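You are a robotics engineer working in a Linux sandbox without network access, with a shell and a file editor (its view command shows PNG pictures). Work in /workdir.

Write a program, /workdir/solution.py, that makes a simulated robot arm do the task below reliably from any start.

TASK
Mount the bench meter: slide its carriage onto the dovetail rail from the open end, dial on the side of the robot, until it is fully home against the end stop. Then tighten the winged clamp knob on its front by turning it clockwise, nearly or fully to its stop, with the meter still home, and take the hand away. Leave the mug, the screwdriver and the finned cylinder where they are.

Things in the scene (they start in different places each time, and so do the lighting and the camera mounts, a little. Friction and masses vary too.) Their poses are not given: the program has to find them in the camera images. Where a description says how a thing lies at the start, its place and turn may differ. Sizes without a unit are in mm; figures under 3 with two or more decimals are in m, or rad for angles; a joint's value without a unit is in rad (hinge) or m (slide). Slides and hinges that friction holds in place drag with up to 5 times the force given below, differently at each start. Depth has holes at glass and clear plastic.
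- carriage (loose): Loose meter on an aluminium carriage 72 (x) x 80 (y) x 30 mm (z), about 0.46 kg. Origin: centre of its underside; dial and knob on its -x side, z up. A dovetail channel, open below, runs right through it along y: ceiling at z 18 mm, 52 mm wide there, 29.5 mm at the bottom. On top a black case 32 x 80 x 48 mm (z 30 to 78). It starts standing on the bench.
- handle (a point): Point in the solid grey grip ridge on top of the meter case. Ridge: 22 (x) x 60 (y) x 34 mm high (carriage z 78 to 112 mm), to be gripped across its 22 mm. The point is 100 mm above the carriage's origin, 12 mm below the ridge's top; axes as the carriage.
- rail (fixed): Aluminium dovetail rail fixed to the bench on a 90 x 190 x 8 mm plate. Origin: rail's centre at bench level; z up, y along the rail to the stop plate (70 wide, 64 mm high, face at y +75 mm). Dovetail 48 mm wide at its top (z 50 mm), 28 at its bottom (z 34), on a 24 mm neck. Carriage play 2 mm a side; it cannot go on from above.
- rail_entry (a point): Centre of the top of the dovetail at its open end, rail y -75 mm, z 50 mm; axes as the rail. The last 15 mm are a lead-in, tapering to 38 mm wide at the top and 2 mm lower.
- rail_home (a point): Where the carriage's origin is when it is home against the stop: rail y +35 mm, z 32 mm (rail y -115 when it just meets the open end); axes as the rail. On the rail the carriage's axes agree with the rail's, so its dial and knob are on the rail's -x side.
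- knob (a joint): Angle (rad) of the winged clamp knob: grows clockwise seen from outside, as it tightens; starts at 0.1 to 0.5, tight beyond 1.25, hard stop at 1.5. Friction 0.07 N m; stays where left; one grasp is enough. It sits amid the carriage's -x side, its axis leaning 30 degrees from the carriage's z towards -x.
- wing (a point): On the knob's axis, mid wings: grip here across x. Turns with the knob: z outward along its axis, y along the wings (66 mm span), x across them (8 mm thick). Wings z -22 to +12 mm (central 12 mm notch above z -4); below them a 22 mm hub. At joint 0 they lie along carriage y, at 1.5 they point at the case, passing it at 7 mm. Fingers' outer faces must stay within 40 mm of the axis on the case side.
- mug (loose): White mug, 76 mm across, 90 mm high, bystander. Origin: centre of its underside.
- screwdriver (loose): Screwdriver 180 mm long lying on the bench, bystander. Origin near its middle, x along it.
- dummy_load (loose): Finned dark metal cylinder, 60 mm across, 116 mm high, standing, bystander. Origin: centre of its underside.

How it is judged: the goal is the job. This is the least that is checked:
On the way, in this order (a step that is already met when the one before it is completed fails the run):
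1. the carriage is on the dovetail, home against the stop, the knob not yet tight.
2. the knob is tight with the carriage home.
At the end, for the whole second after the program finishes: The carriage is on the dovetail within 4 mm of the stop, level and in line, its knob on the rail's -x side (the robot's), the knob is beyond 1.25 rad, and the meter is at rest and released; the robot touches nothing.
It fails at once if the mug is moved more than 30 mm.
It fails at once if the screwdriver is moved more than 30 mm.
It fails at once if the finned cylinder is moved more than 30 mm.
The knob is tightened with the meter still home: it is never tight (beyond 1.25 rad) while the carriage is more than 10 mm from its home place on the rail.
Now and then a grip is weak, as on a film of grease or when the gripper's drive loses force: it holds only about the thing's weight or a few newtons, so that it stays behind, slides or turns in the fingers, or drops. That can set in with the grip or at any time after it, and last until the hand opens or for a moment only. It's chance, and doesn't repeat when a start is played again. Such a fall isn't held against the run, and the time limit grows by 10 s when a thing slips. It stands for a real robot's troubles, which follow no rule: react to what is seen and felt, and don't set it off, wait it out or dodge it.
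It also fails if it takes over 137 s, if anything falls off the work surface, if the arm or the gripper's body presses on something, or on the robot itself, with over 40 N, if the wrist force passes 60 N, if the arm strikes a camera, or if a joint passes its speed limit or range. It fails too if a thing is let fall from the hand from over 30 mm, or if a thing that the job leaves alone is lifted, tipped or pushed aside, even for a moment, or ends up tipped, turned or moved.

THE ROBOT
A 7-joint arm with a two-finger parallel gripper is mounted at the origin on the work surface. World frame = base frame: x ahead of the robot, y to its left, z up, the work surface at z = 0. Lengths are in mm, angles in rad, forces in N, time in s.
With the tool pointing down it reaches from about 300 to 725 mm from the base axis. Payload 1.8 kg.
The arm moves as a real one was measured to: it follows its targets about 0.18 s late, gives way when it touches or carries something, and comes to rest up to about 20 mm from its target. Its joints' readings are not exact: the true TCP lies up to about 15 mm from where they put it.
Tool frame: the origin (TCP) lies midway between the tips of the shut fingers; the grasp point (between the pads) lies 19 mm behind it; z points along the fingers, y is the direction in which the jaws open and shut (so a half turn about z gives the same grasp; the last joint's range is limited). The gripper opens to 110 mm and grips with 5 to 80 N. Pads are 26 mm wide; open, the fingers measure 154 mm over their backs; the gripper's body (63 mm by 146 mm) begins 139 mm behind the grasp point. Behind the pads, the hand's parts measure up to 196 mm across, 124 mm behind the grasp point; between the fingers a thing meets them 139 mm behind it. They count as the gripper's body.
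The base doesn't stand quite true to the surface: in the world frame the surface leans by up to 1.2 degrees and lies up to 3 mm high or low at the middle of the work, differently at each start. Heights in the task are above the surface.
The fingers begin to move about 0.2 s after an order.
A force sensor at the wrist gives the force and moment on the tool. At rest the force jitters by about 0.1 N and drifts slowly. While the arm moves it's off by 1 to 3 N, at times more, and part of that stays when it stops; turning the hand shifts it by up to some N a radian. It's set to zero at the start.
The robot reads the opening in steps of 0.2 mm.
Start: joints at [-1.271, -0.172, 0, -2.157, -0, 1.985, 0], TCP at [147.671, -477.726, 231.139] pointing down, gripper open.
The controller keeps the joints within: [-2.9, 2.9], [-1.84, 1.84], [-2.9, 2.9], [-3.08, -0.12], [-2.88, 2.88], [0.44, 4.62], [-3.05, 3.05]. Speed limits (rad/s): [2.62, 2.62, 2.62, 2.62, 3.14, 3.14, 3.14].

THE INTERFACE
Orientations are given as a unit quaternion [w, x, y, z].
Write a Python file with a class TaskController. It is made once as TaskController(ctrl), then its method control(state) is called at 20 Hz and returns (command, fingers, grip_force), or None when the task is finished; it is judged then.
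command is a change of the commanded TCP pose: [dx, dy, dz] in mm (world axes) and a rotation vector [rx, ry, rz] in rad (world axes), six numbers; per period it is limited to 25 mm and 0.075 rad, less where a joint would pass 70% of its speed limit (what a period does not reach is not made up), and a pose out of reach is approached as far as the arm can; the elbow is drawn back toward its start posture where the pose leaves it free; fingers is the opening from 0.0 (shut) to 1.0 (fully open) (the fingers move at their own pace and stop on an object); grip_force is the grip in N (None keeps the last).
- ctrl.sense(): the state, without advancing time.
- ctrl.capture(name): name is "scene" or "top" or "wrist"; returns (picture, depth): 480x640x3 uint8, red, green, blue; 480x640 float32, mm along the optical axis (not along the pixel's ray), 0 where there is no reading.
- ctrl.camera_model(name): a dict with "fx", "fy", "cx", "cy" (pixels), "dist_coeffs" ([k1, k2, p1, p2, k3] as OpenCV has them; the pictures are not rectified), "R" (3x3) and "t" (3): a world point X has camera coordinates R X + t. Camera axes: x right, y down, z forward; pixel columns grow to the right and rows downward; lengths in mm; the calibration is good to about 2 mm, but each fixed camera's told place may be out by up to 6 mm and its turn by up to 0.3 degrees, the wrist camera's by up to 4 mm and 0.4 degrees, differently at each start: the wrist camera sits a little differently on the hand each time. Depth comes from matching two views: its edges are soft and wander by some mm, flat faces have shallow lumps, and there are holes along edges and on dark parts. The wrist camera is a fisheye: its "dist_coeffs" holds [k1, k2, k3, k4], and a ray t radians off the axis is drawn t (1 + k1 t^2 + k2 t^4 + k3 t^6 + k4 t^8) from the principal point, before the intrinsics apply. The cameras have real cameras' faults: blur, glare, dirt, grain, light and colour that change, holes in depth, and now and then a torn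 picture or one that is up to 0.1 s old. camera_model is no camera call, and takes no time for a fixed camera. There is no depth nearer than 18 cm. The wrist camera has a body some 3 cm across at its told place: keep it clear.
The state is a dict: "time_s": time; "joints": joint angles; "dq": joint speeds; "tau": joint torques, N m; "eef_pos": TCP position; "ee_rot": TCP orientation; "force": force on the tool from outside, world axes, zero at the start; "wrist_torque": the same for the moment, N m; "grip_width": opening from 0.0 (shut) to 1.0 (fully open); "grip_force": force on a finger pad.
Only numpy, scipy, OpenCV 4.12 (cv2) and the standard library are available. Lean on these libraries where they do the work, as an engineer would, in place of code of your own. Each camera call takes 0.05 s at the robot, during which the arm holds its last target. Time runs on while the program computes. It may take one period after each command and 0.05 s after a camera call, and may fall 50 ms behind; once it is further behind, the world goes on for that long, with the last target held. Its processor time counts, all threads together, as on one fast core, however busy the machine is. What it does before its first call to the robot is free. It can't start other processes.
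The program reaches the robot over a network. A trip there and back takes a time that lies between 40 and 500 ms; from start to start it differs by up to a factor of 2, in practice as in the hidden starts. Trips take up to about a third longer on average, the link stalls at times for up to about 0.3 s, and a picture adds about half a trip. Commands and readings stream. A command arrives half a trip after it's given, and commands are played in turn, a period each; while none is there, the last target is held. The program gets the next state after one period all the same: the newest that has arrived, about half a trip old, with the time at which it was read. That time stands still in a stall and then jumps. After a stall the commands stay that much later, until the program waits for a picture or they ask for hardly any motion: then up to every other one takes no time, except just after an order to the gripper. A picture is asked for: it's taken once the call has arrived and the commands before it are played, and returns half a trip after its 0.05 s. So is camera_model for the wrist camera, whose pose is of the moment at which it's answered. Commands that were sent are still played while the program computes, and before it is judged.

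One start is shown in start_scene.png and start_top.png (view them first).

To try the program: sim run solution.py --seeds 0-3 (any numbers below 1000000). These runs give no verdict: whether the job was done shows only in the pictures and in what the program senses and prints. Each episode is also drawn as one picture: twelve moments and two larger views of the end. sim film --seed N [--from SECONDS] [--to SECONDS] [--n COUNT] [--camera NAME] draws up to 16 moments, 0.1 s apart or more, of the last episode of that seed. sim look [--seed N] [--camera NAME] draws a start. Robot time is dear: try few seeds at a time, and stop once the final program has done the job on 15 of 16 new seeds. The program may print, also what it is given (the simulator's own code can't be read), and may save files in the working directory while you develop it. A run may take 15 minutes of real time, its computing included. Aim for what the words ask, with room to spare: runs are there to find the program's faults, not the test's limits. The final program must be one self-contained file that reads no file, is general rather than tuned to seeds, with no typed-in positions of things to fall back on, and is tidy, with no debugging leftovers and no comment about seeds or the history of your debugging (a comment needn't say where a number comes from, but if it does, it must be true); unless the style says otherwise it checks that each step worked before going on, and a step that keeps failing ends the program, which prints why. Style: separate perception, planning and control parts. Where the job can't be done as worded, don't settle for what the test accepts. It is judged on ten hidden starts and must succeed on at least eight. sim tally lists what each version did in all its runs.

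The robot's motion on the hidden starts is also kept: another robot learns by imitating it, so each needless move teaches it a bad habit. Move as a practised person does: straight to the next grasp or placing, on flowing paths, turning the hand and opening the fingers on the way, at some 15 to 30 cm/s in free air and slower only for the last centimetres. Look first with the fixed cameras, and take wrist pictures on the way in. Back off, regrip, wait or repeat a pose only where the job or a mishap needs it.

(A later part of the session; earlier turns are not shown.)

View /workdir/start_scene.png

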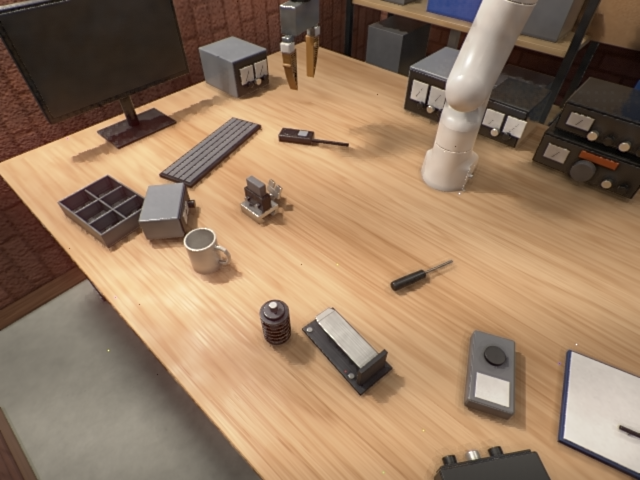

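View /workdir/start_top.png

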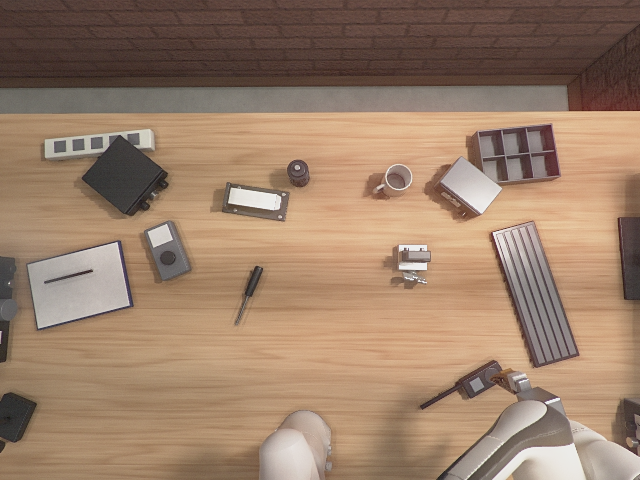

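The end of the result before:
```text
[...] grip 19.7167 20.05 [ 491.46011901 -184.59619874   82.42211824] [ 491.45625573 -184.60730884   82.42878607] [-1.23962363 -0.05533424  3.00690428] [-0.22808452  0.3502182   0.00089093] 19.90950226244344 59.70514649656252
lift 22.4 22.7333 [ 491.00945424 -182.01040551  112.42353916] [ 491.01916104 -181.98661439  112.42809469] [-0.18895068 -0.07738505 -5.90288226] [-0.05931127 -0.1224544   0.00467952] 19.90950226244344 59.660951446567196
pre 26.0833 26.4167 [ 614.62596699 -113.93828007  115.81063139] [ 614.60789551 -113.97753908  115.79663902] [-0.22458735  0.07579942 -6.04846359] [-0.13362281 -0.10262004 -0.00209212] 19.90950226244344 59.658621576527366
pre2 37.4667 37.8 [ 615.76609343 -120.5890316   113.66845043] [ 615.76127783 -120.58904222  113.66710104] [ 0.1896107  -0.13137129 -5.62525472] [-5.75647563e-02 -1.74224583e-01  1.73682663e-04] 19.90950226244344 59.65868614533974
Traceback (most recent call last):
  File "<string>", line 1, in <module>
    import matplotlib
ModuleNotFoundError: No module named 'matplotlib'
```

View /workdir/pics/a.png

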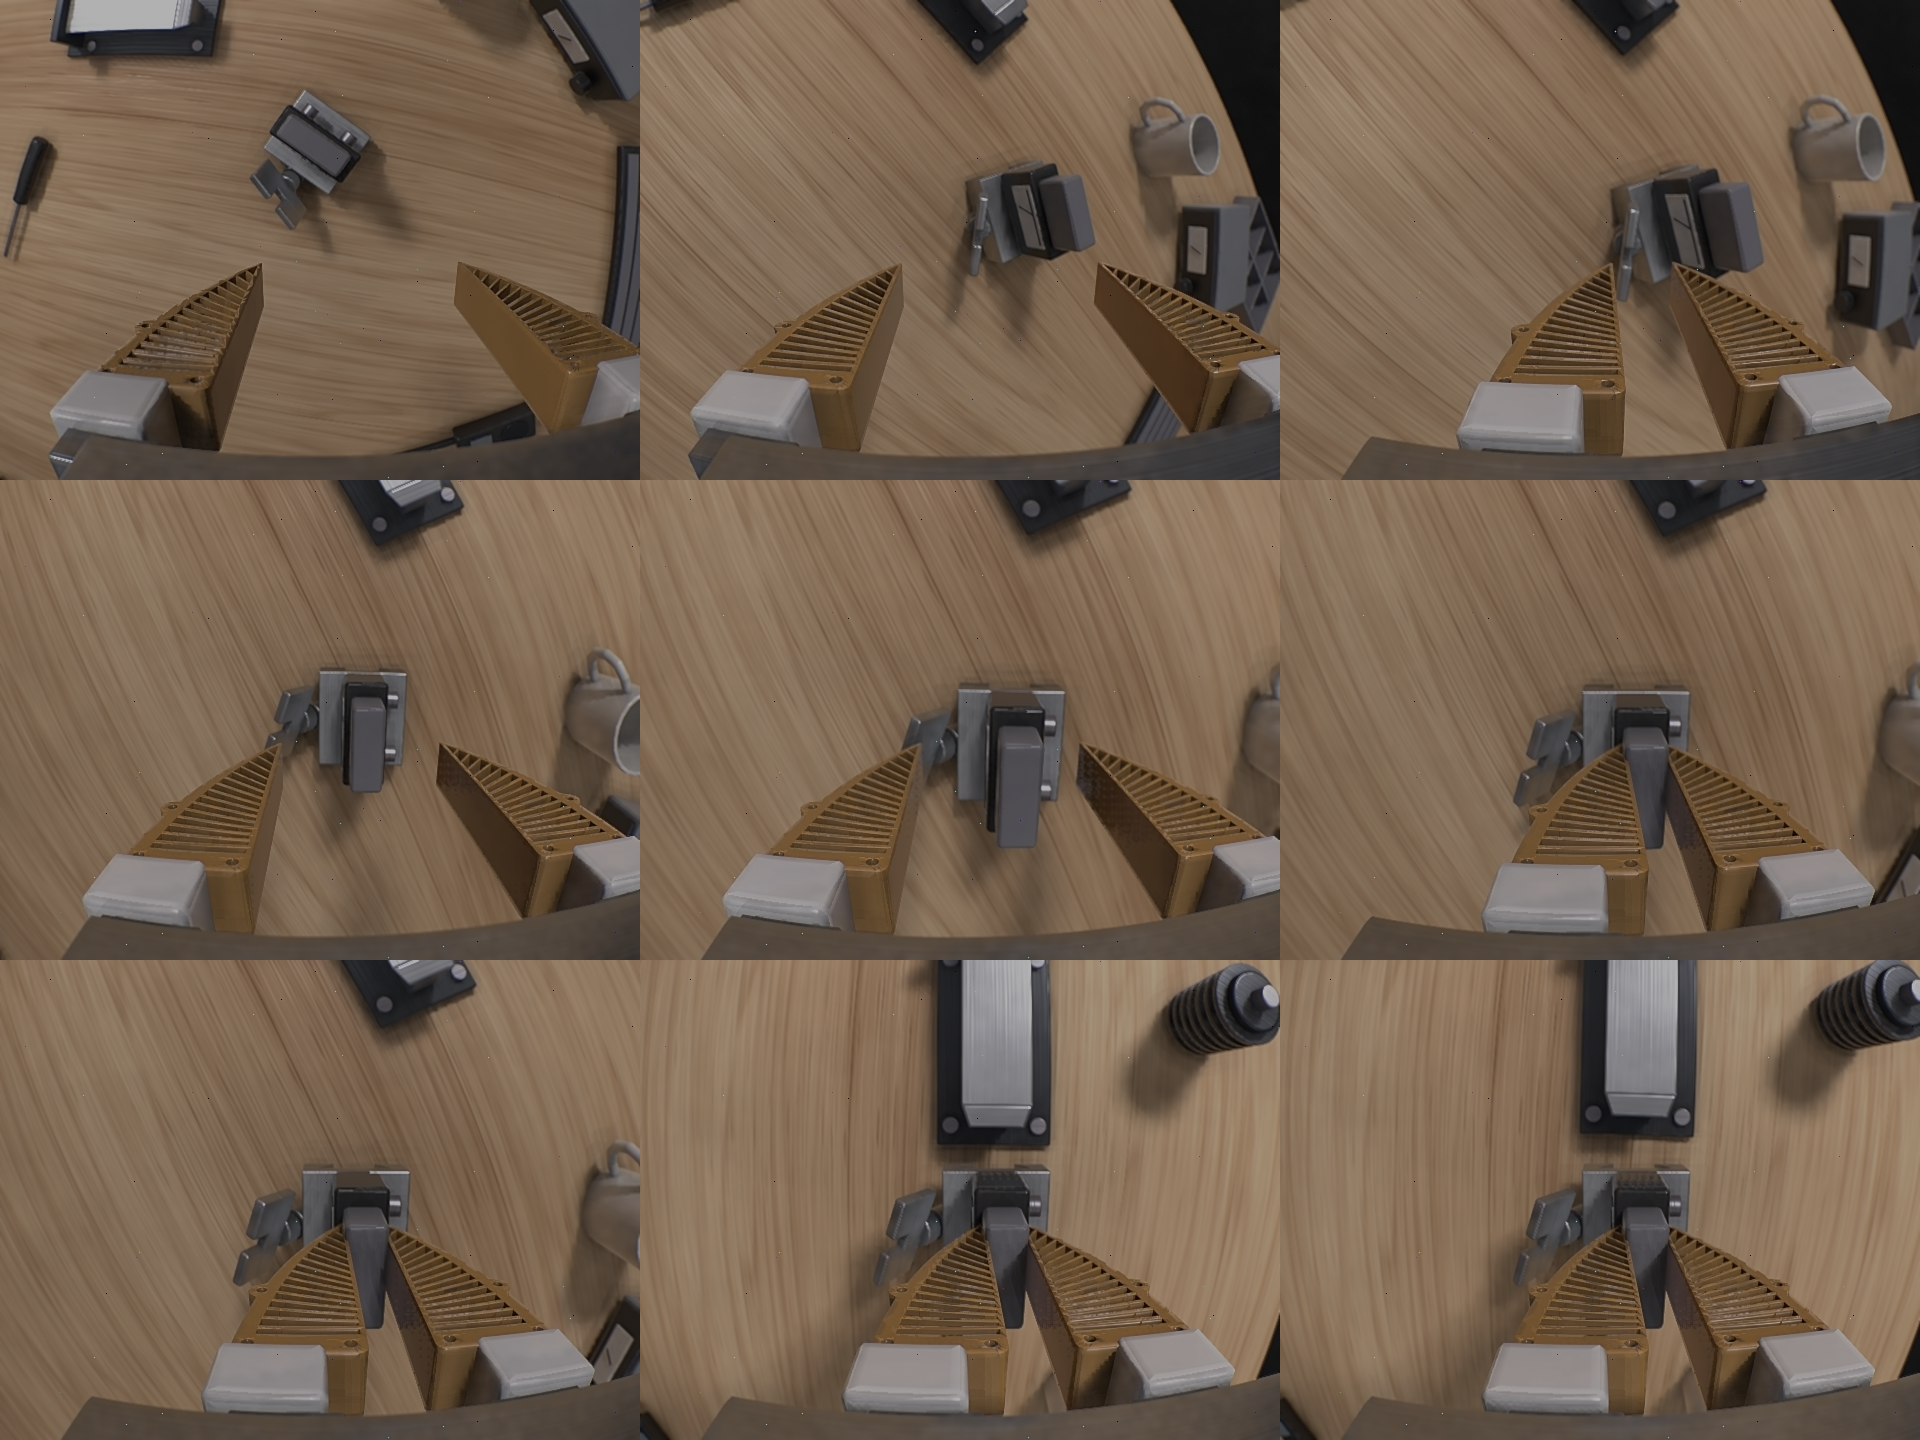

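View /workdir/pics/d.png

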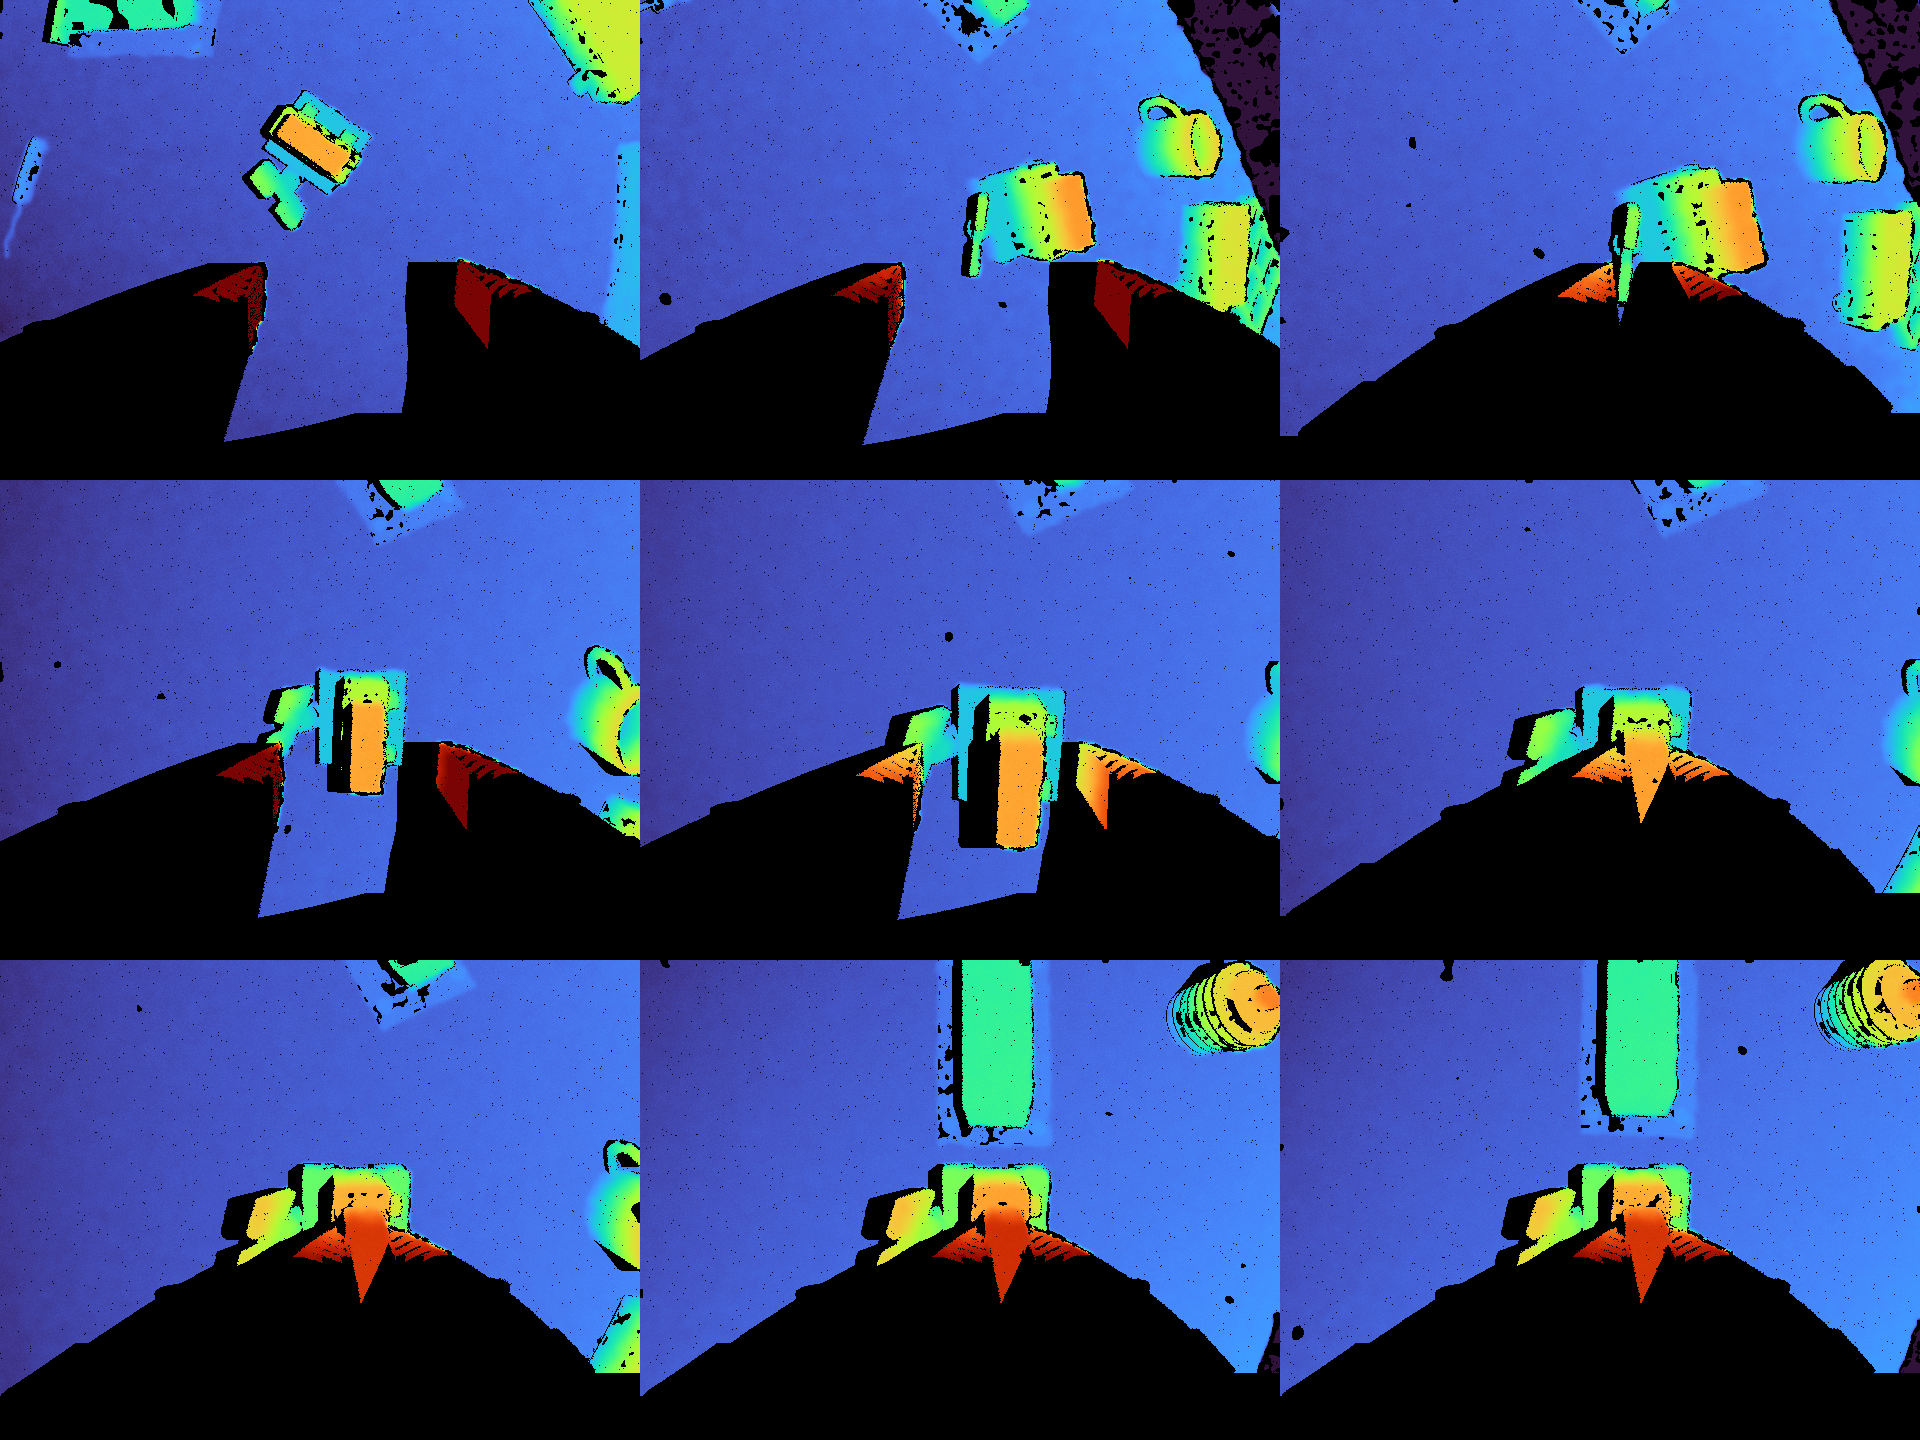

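```bash
cd /workdir; cat > dev/v2.py <<'E'
import pickle,cv2,numpy as np
from scipy.spatial.transform import Rotation as Rot
np.set_printoptions(precision=1,suppress=True,linewidth=200)
log,pics=pickle.load(open('data/ex1.pkl','rb'))
for i,(s,p,R) in enumerate(log):
    if i%4==0:
        Q=Rot.from_quat(s['ee_rot'],scalar_first=True)
        print(i,'%.2f'%s['time_s'],p,s['eef_pos']-p,np.degrees((Q*Rot.from_matrix(R).inv()).as_rotvec()),s['force'],'%.1f'%(s['grip_width']*110))
np.set_printoptions(precision=3)
for t,a,m,s,s2 in pics[1:-1]:
    R=Rot.from_quat(s2['ee_rot'],scalar_first=True).as_matrix()
    print(t,R.T@(-m['R'].T@m['t']-s2['eef_pos']),Rot.from_matrix(R.T@m['R'].T).as_rotvec(),s['joints'])
d={p[0]:p[1][0][...,::-1] for p in pics}
z=lambda n,x,y:cv2.resize(cv2.convertScaleAbs(d[n][y:y+200,x:x+200],alpha=1.5),None,fx=4,fy=4,interpolation=cv2.INTER_CUBIC)
cv2.imwrite('pics/a.png',np.vstack([np.hstack([z('side',210,60),z('knob1',300,140)]),np.hstack([z('at',250,180),z('pre',235,120)])]))
E
python3 dev/v2.py
```

View /workdir/pics/a.png

```text
0 0.00 [ 147.3 -476.5  230.1] [-0. -0.  0.] [ 0.  0. -0.] [0. 0. 0.] 110.0
4 0.64 [ 150.7 -473.7  230.1] [-3.5 -2.9  0.1] [-0.  0. -1.] [-0.  -0.  -0.1] 110.0
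8 0.84 [ 164.6 -462.3  229.9] [-17.3 -14.2   0.2] [ 0.   0.  -5.2] [-0.  -0.1  0.1] 110.0
12 1.04 [ 191.5 -440.1  229.6] [-44.2 -36.4   0.5] [  0.    0.  -13.2] [-0.1  0.1 -0. ] 110.0
16 1.24 [ 230.1 -408.4  229.1] [-79.1 -66.2   0.1] [  0.1   0.1 -24. ] [-0.6 -0.2  0.7] 110.0
20 1.44 [ 276.  -370.6  228.6] [-108.4  -94.2   -2.3] [  0.3   0.4 -33.1] [ 0.2 -0.6  0.4] 110.0
24 1.64 [ 323.5 -331.5  228. ] [-125.7 -111.1   -3. ] [  0.2   0.9 -38.6] [-1.2 -0.8  0.1] 110.0
28 1.84 [ 366.5 -296.1  227.5] [-126.3 -112.5   -1.7] [  0.1   0.9 -39.5] [-0.1 -2.8  0.1] 110.0
32 2.04 [ 399.6 -268.9  227.1] [-111.9  -98.8   -0.9] [ -0.    0.9 -35.7] [-1.7 -0.5  0.5] 110.0
36 2.24 [ 419.9 -252.1  226.8] [-86.9 -73.8  -1.2] [ -0.1   0.9 -27.8] [ 1.1 -0.1  0.6] 110.0
40 2.44 [ 427.9 -245.5  226.8] [-59.2 -42.7  -1.3] [ -0.4   0.8 -18. ] [ 0.  -0.5  0.9] 110.0
44 2.64 [ 428.7 -244.9  226.7] [-34.1 -16.1  -1.5] [-0.7  0.6 -9. ] [ 1.6  1.6 -1.5] 110.0
48 2.84 [ 428.7 -244.9  226.7] [-16.8  -1.8  -2.1] [-0.5  0.5 -3.6] [0.5 0.4 0.1] 110.0
52 3.04 [ 428.7 -244.9  226.7] [-9.2  2.9 -3.2] [-0.3  0.5 -1.5] [-0.1 -0.3 -0.3] 110.0
56 3.24 [ 428.7 -244.9  226.7] [-7.8  3.5 -3.3] [-0.1  0.5 -1.1] [-0.1 -0.3 -0.3] 110.0
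60 4.33 [ 428.6 -244.7  226.6] [-6.9  4.4 -2.6] [ 0.3  0.2 -1.1] [-0.5 -0.1 -0.2] 110.0
64 4.53 [ 427.9 -242.8  225.5] [-6.2  2.6 -1.5] [ 0.6  0.6 -1.8] [-0.4 -0.2  0. ] 110.0
68 4.72 [ 426.  -237.9  222.4] [-4.2 -2.3  1.6] [ 1.6  1.7 -3.5] [-0.4  0.1 -0.4] 110.0
72 4.92 [ 422.7 -229.4  217.1] [ -0.4 -10.1   7. ] [ 3.4  3.4 -6.4] [-0.3  0.  -0.6] 110.0
76 5.12 [ 418.2 -217.8  209.9] [  7.9 -20.8  14.6] [ 5.5  5.4 -9.7] [ 0.  -0.3  0.1] 110.0
80 5.33 [ 412.8 -203.9  201.3] [ 18.3 -31.8  17.3] [  7.7   7.5 -12.6] [ 0.5 -0.9 -0. ] 110.0
84 5.53 [ 406.9 -188.9  192. ] [ 24.  -38.6  18.8] [  9.1   9.  -14.7] [ 0.  -0.3 -0.5] 110.0
88 5.72 [ 401.3 -174.3  183. ] [ 26.  -40.8  21.4] [  9.7   9.6 -15.6] [-0.6 -0.2  1.1] 110.0
92 5.92 [ 396.2 -161.4  175. ] [ 25.1 -39.4  21.2] [  9.4   9.4 -15.2] [-1.1  0.9 -0.1] 110.0
96 6.12 [ 392.3 -151.2  168.7] [ 21.8 -34.7  17.6] [  8.4   8.5 -13.6] [-0.1 -1.  -0.5] 110.0
100 6.33 [ 389.7 -144.5  164.5] [ 16.8 -27.3  12.1] [  6.9   7.  -11. ] [-1.   0.2 -0.3] 110.0
104 6.53 [ 388.4 -141.2  162.5] [ 11.  -18.5   5.8] [ 5.   5.1 -7.8] [-1.3  0.  -0.8] 110.0
108 6.72 [ 388.1 -140.4  162. ] [  5.4 -10.   -0.1] [ 3.2  3.3 -4.8] [-0.1  0.5 -0.6] 110.0
112 6.92 [ 388.1 -140.4  162. ] [ 2.1 -7.9 -1.8] [ 1.1  2.5 -1.9] [-0.2  0.3 -0.5] 110.0
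116 7.12 [ 388.1 -140.4  162. ] [ 3.7 -9.2  0.8] [-0.2  1.8 -0.4] [ 0.  -0.1 -0.8] 110.0
120 7.33 [ 388.1 -140.4  162. ] [ 4.7 -4.3 -1. ] [0.4 1.4 0.2] [-0.3 -0.3 -0.5] 110.0
124 7.53 [ 388.1 -140.4  162. ] [ 4.4 -4.6 -1.3] [0.5 1.4 0.1] [-0.4 -0.3 -0.4] 110.0
128 8.61 [ 388.8 -140.7  160.6] [ 3.7 -4.3  0.1] [0.5 1.4 0.1] [-0.3 -0.3 -0.5] 110.0
132 8.81 [ 394.5 -143.3  149.8] [-2.1 -1.7 11. ] [0.5 1.4 0.1] [-0.3 -0.4 -0.5] 110.0
136 9.01 [ 404.4 -147.6  131.2] [-11.9   2.6  29.6] [0.5 1.4 0.1] [-0.4 -0.2 -0.4] 110.0
140 9.21 [ 412.7 -151.3  115.4] [-20.2   6.5  44.9] [0.5 1.3 0.2] [-0.5 -0.4  0.1] 58.0
144 9.41 [ 415.5 -152.5  110.1] [-15.9   8.1  47.7] [0.3 0.3 0.4] [-0.8  0.1  0.8] 33.3
148 9.61 [ 415.5 -152.6  110. ] [-7.7  4.4 30.6] [ 0.5 -0.2  0.4] [-0.4 -0.6  0.3] 33.1
152 9.81 [ 415.5 -152.6  110. ] [-5.7  3.   8.2] [0.9 0.3 0.4] [-0.3 -0.2 -0.8] 33.1
156 10.01 [ 415.5 -152.6  110. ] [-4.6  3.1 -1. ] [1.1 0.9 0.4] [-0.2 -0.3 -0.8] 33.1
160 10.21 [ 415.5 -152.6  110. ] [-2.9  2.4  0.2] [1.  0.9 0.4] [-0.3 -0.2 -0. ] 33.1
164 11.29 [ 416.7 -153.1  111.3] [-3.8  2.8 -0.7] [0.9 0.4 0.1] [-0.4 -0.1 -0.2] 33.1
168 11.49 [ 426.7 -157.5  121.7] [-13.8   7.2 -11.2] [-0.2 -3.6 -2.2] [-0.3 -0.4 -0.2] 33.1
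172 11.69 [ 446.4 -166.2  142.4] [-33.5  15.9 -31.8] [ -2.4 -11.4  -6.8] [-0.5 -0.  -0.5] 33.1
176 11.89 [ 468.6 -176.   165.6] [-53.3  24.2 -52.4] [ -4.7 -19.8 -11.9] [-0.7  0.4 -1. ] 33.1
180 12.09 [ 484.  -182.8  181.8] [-61.4  27.7 -57.1] [ -5.3 -21.2 -13.4] [-0.9  0.4 -1.4] 33.1
184 12.29 [ 488.7 -184.9  186.7] [-49.7  22.  -33.8] [ -3.2 -15.8 -10.2] [-1.5  0.2  1.2] 33.1
188 12.49 [ 488.7 -184.9  184.8] [-28.8   9.3  -5.2] [-1.  -8.1 -5.6] [ 0.9 -1.   1. ] 33.1
192 12.69 [ 488.7 -184.9  171.4] [-8.2 -0.7 17.8] [-0.4 -2.5 -2.5] [ 0.8 -0.2  0.9] 33.1
196 12.89 [ 488.7 -184.9  153.9] [ 2.8 -2.8 31.3] [-0.7 -0.2 -1.3] [ 1.1 -0.3 -0.7] 33.1
200 13.09 [ 488.7 -184.9  146.8] [ 3.1 -2.5 34.8] [-0.8  0.3 -1. ] [-0.2  0.   0.2] 79.9
204 13.29 [ 488.7 -184.9  146.7] [ 0.5 -3.4 27.5] [-0.5  1.  -1.1] [-1.  -1.   0.4] 87.9
208 13.49 [ 488.7 -184.9  146.7] [-0.1 -3.6 11.2] [-0.5  1.4 -1. ] [ 0.6  0.2 -0.8] 88.1
212 13.69 [ 488.7 -184.9  146.7] [-0.6 -3.5  2.3] [-0.5  1.7 -1. ] [-0.4 -0.3 -0.5] 88.1
216 13.89 [ 488.7 -184.9  146.7] [-0.4 -3.7  2.1] [-0.6  1.7 -1. ] [-0.3 -0.2 -0.3] 88.1
220 14.98 [ 488.7 -184.8  145. ] [-0.3 -3.8  3.9] [-0.5  1.7 -1. ] [-0.3 -0.2 -0.1] 88.1
224 15.18 [ 488.8 -184.   131.2] [-0.4 -4.6 17.7] [-0.5  1.6 -1. ] [-0.4 -0.1 -0.2] 88.1
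228 15.38 [ 488.9 -182.6  107.5] [-0.5 -6.  41.3] [-0.5  1.7 -1. ] [-0.2 -0.1 -0.1] 88.1
232 15.58 [ 489.1 -181.5   87.5] [-0.  -6.9 60.3] [-0.5  1.5 -1. ] [-0.3  0.2  0.3] 88.1
236 15.78 [ 489.1 -181.1   80.7] [ 0.6 -6.3 54.2] [-0.6  1.2 -1. ] [-0.  -0.2  0.1] 88.1
240 15.98 [ 489.1 -181.1   80.7] [ 0.4 -4.7 29. ] [-0.6  1.3 -1. ] [ 0.4 -1.3 -0.8] 88.1
244 16.18 [ 489.1 -181.1   80.7] [-0.3 -3.6  7.6] [-0.6  1.6 -1. ] [ 0.1 -0.8 -1. ] 88.1
248 16.38 [ 489.1 -181.1   80.7] [-0.3 -3.5  1.5] [-0.5  1.7 -0.9] [-0.2 -0.2 -0.6] 88.1
252 16.58 [ 489.1 -181.1   80.7] [-0.  -3.7  1.5] [-0.5  1.7 -1. ] [-0.4 -0.2 -0.4] 88.1
256 17.67 [ 489.1 -181.1   80.7] [ 0.2 -3.   1.3] [-0.4  1.6 -1. ] [-0.2 -0.1 -0.2] 88.1
260 17.87 [ 489.1 -181.1   80.7] [ 0.2 -3.   1.3] [-0.4  1.6 -1. ] [-0.4 -0.2 -0.1] 88.1
264 18.07 [ 489.1 -181.1   80.7] [ 0.2 -3.   1.3] [-0.4  1.6 -1. ] [-0.3 -0.3  0.1] 88.1
268 18.27 [ 489.1 -181.1   80.7] [ 0.3 -2.9  1.3] [-0.3  1.6 -1. ] [ 2.  -0.7 -2.6] 36.1
272 18.47 [ 489.1 -181.1   80.7] [ 2.4 -3.6  1.8] [-0.4  1.3 -1. ] [-1.2 -0.   1.3] 19.9
276 18.67 [ 489.1 -181.1   80.7] [ 2.4 -3.6  1.8] [-0.4  1.2 -1. ] [-1.3  0.2  2.6] 19.9
280 18.87 [ 489.1 -181.1   80.7] [ 2.4 -3.6  1.8] [-0.4  1.2 -1. ] [-1.5  0.   3.1] 19.9
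284 19.07 [ 489.1 -181.1   80.7] [ 2.4 -3.6  1.8] [-0.3  1.2 -1. ] [-1.4  0.1  2.8] 19.9
288 20.15 [ 489.1 -181.1   81.9] [ 2.4 -3.5  0.6] [-0.3  1.2 -1.1] [-1.6 -0.2  2.9] 19.9
292 20.35 [ 489.1 -181.1   91.2] [ 2.4 -3.5 -8.8] [-0.3  1.2 -1.1] [-1.7 -0.   2.9] 19.9
296 20.55 [ 489.1 -181.1  107.4] [  2.4  -3.6 -24.9] [-0.3  1.2 -1.1] [-1.4 -0.2  2.8] 19.9
300 20.75 [ 489.1 -181.1  121. ] [  2.4  -3.6 -38.5] [-0.2  1.2 -1.1] [-0.8 -0.6 -0.9] 19.9
304 20.95 [ 489.1 -181.1  125.6] [  2.6  -3.4 -42.3] [-0.2  1.1 -1.1] [ 0.4 -0.4 -6. ] 19.9
308 21.15 [ 489.1 -181.1  125.7] [  1.3  -1.3 -34.5] [-0.1  1.4 -0.9] [-0.2  0.2 -6.2] 19.9
312 21.35 [ 489.1 -181.1  125.7] [  2.1  -1.1 -19.5] [-0.   1.1 -0.9] [-0.2  0.3 -5.7] 19.9
316 21.55 [ 489.1 -181.1  125.7] [  2.3  -1.2 -13.2] [-0.1  0.9 -1. ] [-0.3  0.1 -5.4] 19.9
320 21.75 [ 489.1 -181.1  125.7] [  1.9  -1.1 -13.2] [-0.  1. -1.] [-0.2  0.  -6. ] 19.9
324 22.83 [ 489.8 -180.7  125.7] [  1.3  -1.3 -13.2] [-0.   1.  -1.1] [ 0.1 -0.  -5.9] 19.9
328 23.03 [ 495.9 -177.6  125.8] [ -4.9  -4.4 -13.3] [-0.   1.  -2.5] [-0.1 -0.1 -5.8] 19.9
332 23.23 [ 510.8 -170.1  126. ] [-19.7 -11.9 -13.6] [-0.1  1.  -5.8] [ 0.2  0.1 -5.9] 19.9
336 23.43 [ 533.2 -158.8  126.3] [-41.7 -22.2 -13.9] [ -0.1   1.  -10.6] [ 0.2 -0.3 -6.1] 19.9
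340 23.63 [ 559.2 -145.6  126.7] [-63.8 -30.8 -12.4] [ -0.2   0.8 -14.8] [-0.4 -0.4 -5.6] 19.9
344 23.83 [ 584.1 -133.   127. ] [-75.6 -35.5  -9.4] [ -0.2   0.6 -16.8] [-0.1  0.7 -5.8] 19.9
348 24.03 [ 603.  -123.4  127.3] [-72.2 -33.5  -8.9] [ -0.1   0.5 -16. ] [ 0.7  0.7 -5.6] 19.9
352 24.23 [ 613.4 -118.1  127.5] [-55.9 -23.8  -9.8] [  0.1   0.5 -12.7] [ 0.1  0.3 -5.3] 19.9
356 24.43 [ 616.2 -116.8  127.5] [-33.6 -11.1 -10.6] [ 0.4  0.5 -8.1] [-0.6 -0.6 -5.2] 19.9
360 24.63 [ 616.2 -116.7  127.5] [-14.8  -1.6 -11.2] [ 0.6  0.5 -4.2] [ 0.4  0.1 -5.7] 19.9
364 24.83 [ 616.2 -116.7  127.5] [ -4.5   2.2 -11.8] [ 0.6  0.5 -2.2] [ 0.5  0.2 -6. ] 19.9
368 25.03 [ 616.2 -116.7  127.5] [ -1.6   2.6 -11.9] [ 0.6  0.6 -1.7] [ 0.3 -0.  -5.8] 19.9
372 25.23 [ 616.2 -116.7  127.5] [ -1.6   2.6 -11.7] [ 0.6  0.6 -1.5] [-0.   0.2 -5.9] 19.9
376 25.43 [ 616.2 -116.7  127.5] [ -1.5   2.8 -11.6] [ 0.6  0.6 -1.5] [-0.1  0.1 -5.7] 19.9
380 26.52 [ 616.3 -116.7  127.5] [ -1.7   2.8 -11.7] [ 0.5  0.6 -1.4] [-0.2  0.  -5.9] 19.9
384 26.72 [ 617.7 -116.7  127.5] [ -3.1   2.8 -11.7] [ 0.5  0.6 -1.4] [ 0.   0.1 -5.9] 19.9
388 26.92 [ 620.4 -116.7  127.5] [ -5.8   2.7 -11.7] [ 0.5  0.6 -1.4] [ 0.  -0.1 -6. ] 19.9
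392 27.12 [ 623.4 -116.7  127.5] [ -8.7   2.6 -11.6] [ 0.5  0.6 -1.4] [-0.  -0.1 -5.8] 19.9
396 27.32 [ 625.5 -116.7  127.5] [ -9.8   2.5 -11.2] [ 0.5  0.6 -1.4] [-0.3 -0.  -5.8] 19.9
400 27.52 [ 626.2 -116.7  127.5] [ -7.9   2.4 -11.1] [ 0.4  0.6 -1.4] [-0.2 -0.  -6.5] 19.9
404 27.72 [ 626.2 -116.7  127.5] [ -4.9   2.3 -11.3] [ 0.4  0.6 -1.3] [ 0.1 -0.5 -5.4] 19.9
408 27.92 [ 626.2 -116.7  127.5] [ -2.6   2.1 -11.5] [ 0.4  0.6 -1.3] [ 0.2 -0.1 -6.1] 19.9
412 28.12 [ 624.9 -116.7  127.5] [ -0.6   1.8 -11.6] [ 0.3  0.6 -1.3] [-0.2 -0.3 -5.9] 19.9
416 28.32 [ 620.7 -116.7  127.5] [  3.6   1.6 -11.6] [ 0.3  0.7 -1.3] [-0.  -0.2 -6. ] 19.9
420 28.52 [ 614.6 -116.7  127.5] [  9.7   1.5 -11.6] [ 0.3  0.7 -1.3] [-0.1 -0.  -5.8] 19.9
424 28.72 [ 609.2 -116.7  127.5] [ 14.9   1.1 -11.6] [ 0.2  0.7 -1.3] [-0.1  0.  -6. ] 19.9
428 28.92 [ 606.5 -116.7  127.5] [ 17.2   0.2 -11.7] [ 0.2  0.7 -1.3] [-0.2 -0.1 -6.1] 19.9
432 29.12 [ 606.2 -116.7  127.5] [ 15.8  -0.8 -13. ] [ 0.2  0.9 -1.3] [ 0.3 -0.4 -5.9] 19.9
436 29.32 [ 606.2 -116.7  127.5] [ 11.2  -1.1 -14.9] [ 0.2  1.3 -1.3] [-0.1  0.  -5.5] 19.9
440 29.52 [ 606.3 -116.7  127.5] [  7.6  -1.  -14.4] [ 0.2  1.4 -1.3] [-0.1 -0.3 -5.9] 19.9
444 29.72 [ 607.7 -116.7  127.5] [  5.5  -1.  -13.6] [ 0.2  1.4 -1.3] [ 0.2  0.  -5.7] 19.9
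448 29.92 [ 610.4 -116.7  127.5] [  2.6  -1.  -13.7] [ 0.2  1.4 -1.3] [ 0.3 -0.  -5.6] 19.9
452 30.12 [ 613.4 -116.7  127.5] [ -0.5  -1.  -13.8] [ 0.2  1.4 -1.3] [ 0.3 -0.  -5.7] 19.9
456 30.32 [ 615.5 -116.7  127.5] [ -2.5  -0.8 -13.7] [ 0.2  1.4 -1.3] [ 0.  -0.3 -5.6] 19.9
460 30.52 [ 616.2 -116.7  127.5] [ -3.1  -0.3 -13.8] [ 0.2  1.4 -1.2] [-0.  -0.  -5.9] 19.9
464 30.72 [ 616.2 -116.7  127.5] [ -3.    0.2 -13.8] [ 0.2  1.4 -1.2] [-0.1  0.  -5.7] 19.9
468 30.92 [ 616.2 -116.7  127.5] [ -2.9   0.5 -13.8] [ 0.2  1.4 -1.2] [ 0.1 -0.  -5.8] 19.9
472 31.12 [ 616.2 -116.7  128.2] [ -2.9   0.5 -14.3] [ 0.2  1.4 -1.2] [-0.1 -0.2 -5.7] 19.9
476 31.32 [ 616.2 -116.7  130.3] [ -2.8   0.4 -16.4] [ 0.1  1.4 -1.2] [ 0.  -0.1 -5.9] 19.9
480 31.52 [ 616.2 -116.7  133.3] [ -2.8   0.4 -19.4] [ 0.1  1.4 -1.2] [ 0.1  0.  -5.8] 19.9
484 31.72 [ 616.2 -116.7  136. ] [ -2.3   0.2 -21.6] [ 0.1  1.4 -1.2] [ 0.1 -0.3 -5.9] 19.9
488 31.92 [ 616.2 -116.7  137.3] [ -0.8  -0.1 -21.6] [ 0.1  1.2 -1.2] [ 0.2  0.1 -6.3] 19.9
492 32.12 [ 616.2 -116.7  137.5] [  1.4  -0.5 -19.7] [ 0.   0.9 -1.2] [-0.1 -0.1 -5.6] 19.9
496 32.32 [ 616.2 -116.7  137.5] [  2.4  -0.7 -17.8] [ 0.   0.9 -1.2] [ 0.  -0.2 -5.9] 19.9
500 32.52 [ 616.2 -116.7  137.3] [  2.7  -0.8 -16.6] [ 0.   0.9 -1.2] [-0.2 -0.2 -5.8] 19.9
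504 32.72 [ 616.2 -116.7  135.2] [  2.7  -0.8 -14.5] [ 0.   0.9 -1.2] [-0.3 -0.1 -5.9] 19.9
508 32.92 [ 616.2 -116.7  131.2] [  2.6  -0.8 -10.5] [-0.   0.9 -1.2] [-0.2 -0.1 -5.7] 19.9
512 33.12 [ 616.2 -116.7  126.6] [ 2.6 -0.8 -5.9] [-0.   0.9 -1.2] [-0.1 -0.1 -5.7] 19.9
516 33.32 [ 616.2 -116.7  123.5] [ 2.6 -0.9 -2.8] [-0.   0.9 -1.2] [-0.  -0.2 -5.7] 19.9
520 33.52 [ 616.2 -116.7  122.5] [ 2.6 -0.9 -2. ] [-0.   0.9 -1.2] [-0.  -0.2 -5.4] 19.9
524 33.72 [ 616.2 -116.7  122.5] [ 1.7 -0.8 -4.4] [ 0.   1.1 -1.2] [ 0.4  0.2 -5.6] 19.9
528 33.92 [ 616.2 -116.8  122.5] [ 0.6 -0.6 -7.8] [ 0.1  1.4 -1.2] [ 0.1 -0.  -6.2] 19.9
532 34.12 [ 616.2 -117.7  122.8] [ 0.2  0.4 -9.2] [ 0.1  1.5 -1.2] [-0.  -0.1 -5.7] 19.9
536 34.32 [ 616.2 -120.9  123.9] [  0.2   3.6 -10.2] [ 0.1  1.5 -1.2] [ 0.2  0.  -5.8] 19.9
540 34.52 [ 616.2 -125.4  125.4] [  0.2   8.  -11.7] [ 0.1  1.5 -1.2] [ 0.   0.1 -5.7] 19.9
544 34.72 [ 616.2 -129.5  126.7] [  0.   11.1 -13.1] [ 0.1  1.5 -1.2] [ 0.1  0.1 -5.9] 19.9
548 34.92 [ 616.2 -131.5  127.4] [ -0.6  10.  -13.8] [-0.   1.6 -1.2] [ 0.4  0.  -5.5] 19.9
552 35.12 [ 616.2 -131.7  127.5] [ -1.4   6.  -13.8] [-0.1  1.6 -1.2] [ 0.1 -0.3 -5.6] 19.9
556 35.32 [ 616.2 -131.7  127.5] [ -2.1   2.6 -13.8] [-0.2  1.6 -1.2] [-0.  -0.2 -5.6] 19.9
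560 35.52 [ 616.2 -131.5  127.5] [ -2.4   1.  -13.8] [-0.3  1.6 -1.2] [-0.2  0.  -5.7] 19.9
564 35.72 [ 616.2 -129.5  127.5] [ -2.4  -1.  -13.8] [-0.3  1.6 -1.2] [ 0.1  0.  -5.6] 19.9
568 35.92 [ 616.2 -125.4  127.5] [ -2.4  -5.1 -13.8] [-0.3  1.6 -1.2] [-0.  -0.  -5.6] 19.9
572 36.12 [ 616.2 -120.9  127.5] [ -2.4  -9.6 -13.8] [-0.3  1.6 -1.2] [-0.1  0.1 -5.7] 19.9
576 36.32 [ 616.2 -117.7  127.5] [ -2.4 -12.8 -13.8] [-0.3  1.6 -1.2] [ 0.  -0.1 -5.8] 19.9
580 36.52 [ 616.2 -116.8  127.5] [ -2.1 -12.  -13.8] [-0.2  1.6 -1. ] [-0.1 -0.5 -5.7] 19.9
584 36.72 [ 616.2 -116.7  127.5] [ -1.1  -7.5 -13.8] [-0.2  1.6 -0.6] [-0.3  0.1 -5.6] 19.9
side [  81.656  -22.673 -221.211] [-0.193 -0.191  1.562] [-0.696 -0.21   0.167 -2.211  0.04   1.999 -0.731]
knob0 [  81.66   -22.667 -221.222] [-0.193 -0.191  1.562] [-0.216 -0.808 -0.213 -3.067 -0.42   2.743 -0.911]
knob1 [  81.651  -22.664 -221.22 ] [-0.193 -0.191  1.562] [-0.295 -0.518 -0.179 -3.059 -0.496  3.039 -0.851]
above [  81.646  -22.662 -221.21 ] [-0.193 -0.191  1.562] [-0.121 -0.005 -0.237 -2.18  -0.024  2.151 -1.481]
at [  81.652  -22.664 -221.219] [-0.193 -0.191  1.562] [-0.224  0.09  -0.129 -2.252 -0.006  2.316 -1.486]
grip [  81.665  -22.664 -221.218] [-0.193 -0.191  1.562] [-0.274  0.089 -0.08  -2.252 -0.006  2.323 -1.486]
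lift [  81.653  -22.662 -221.219] [-0.193 -0.191  1.562] [-0.302  0.037 -0.05  -2.232 -0.006  2.253 -1.486]
pre [  81.655  -22.66  -221.223] [-0.193 -0.191  1.562] [-0.23   0.313  0.048 -1.843 -0.008  2.143 -1.805]
pre2 [  81.653  -22.665 -221.217] [-0.193 -0.191  1.562] [-0.187  0.335 -0.003 -1.812 -0.008  2.121 -1.831]
```

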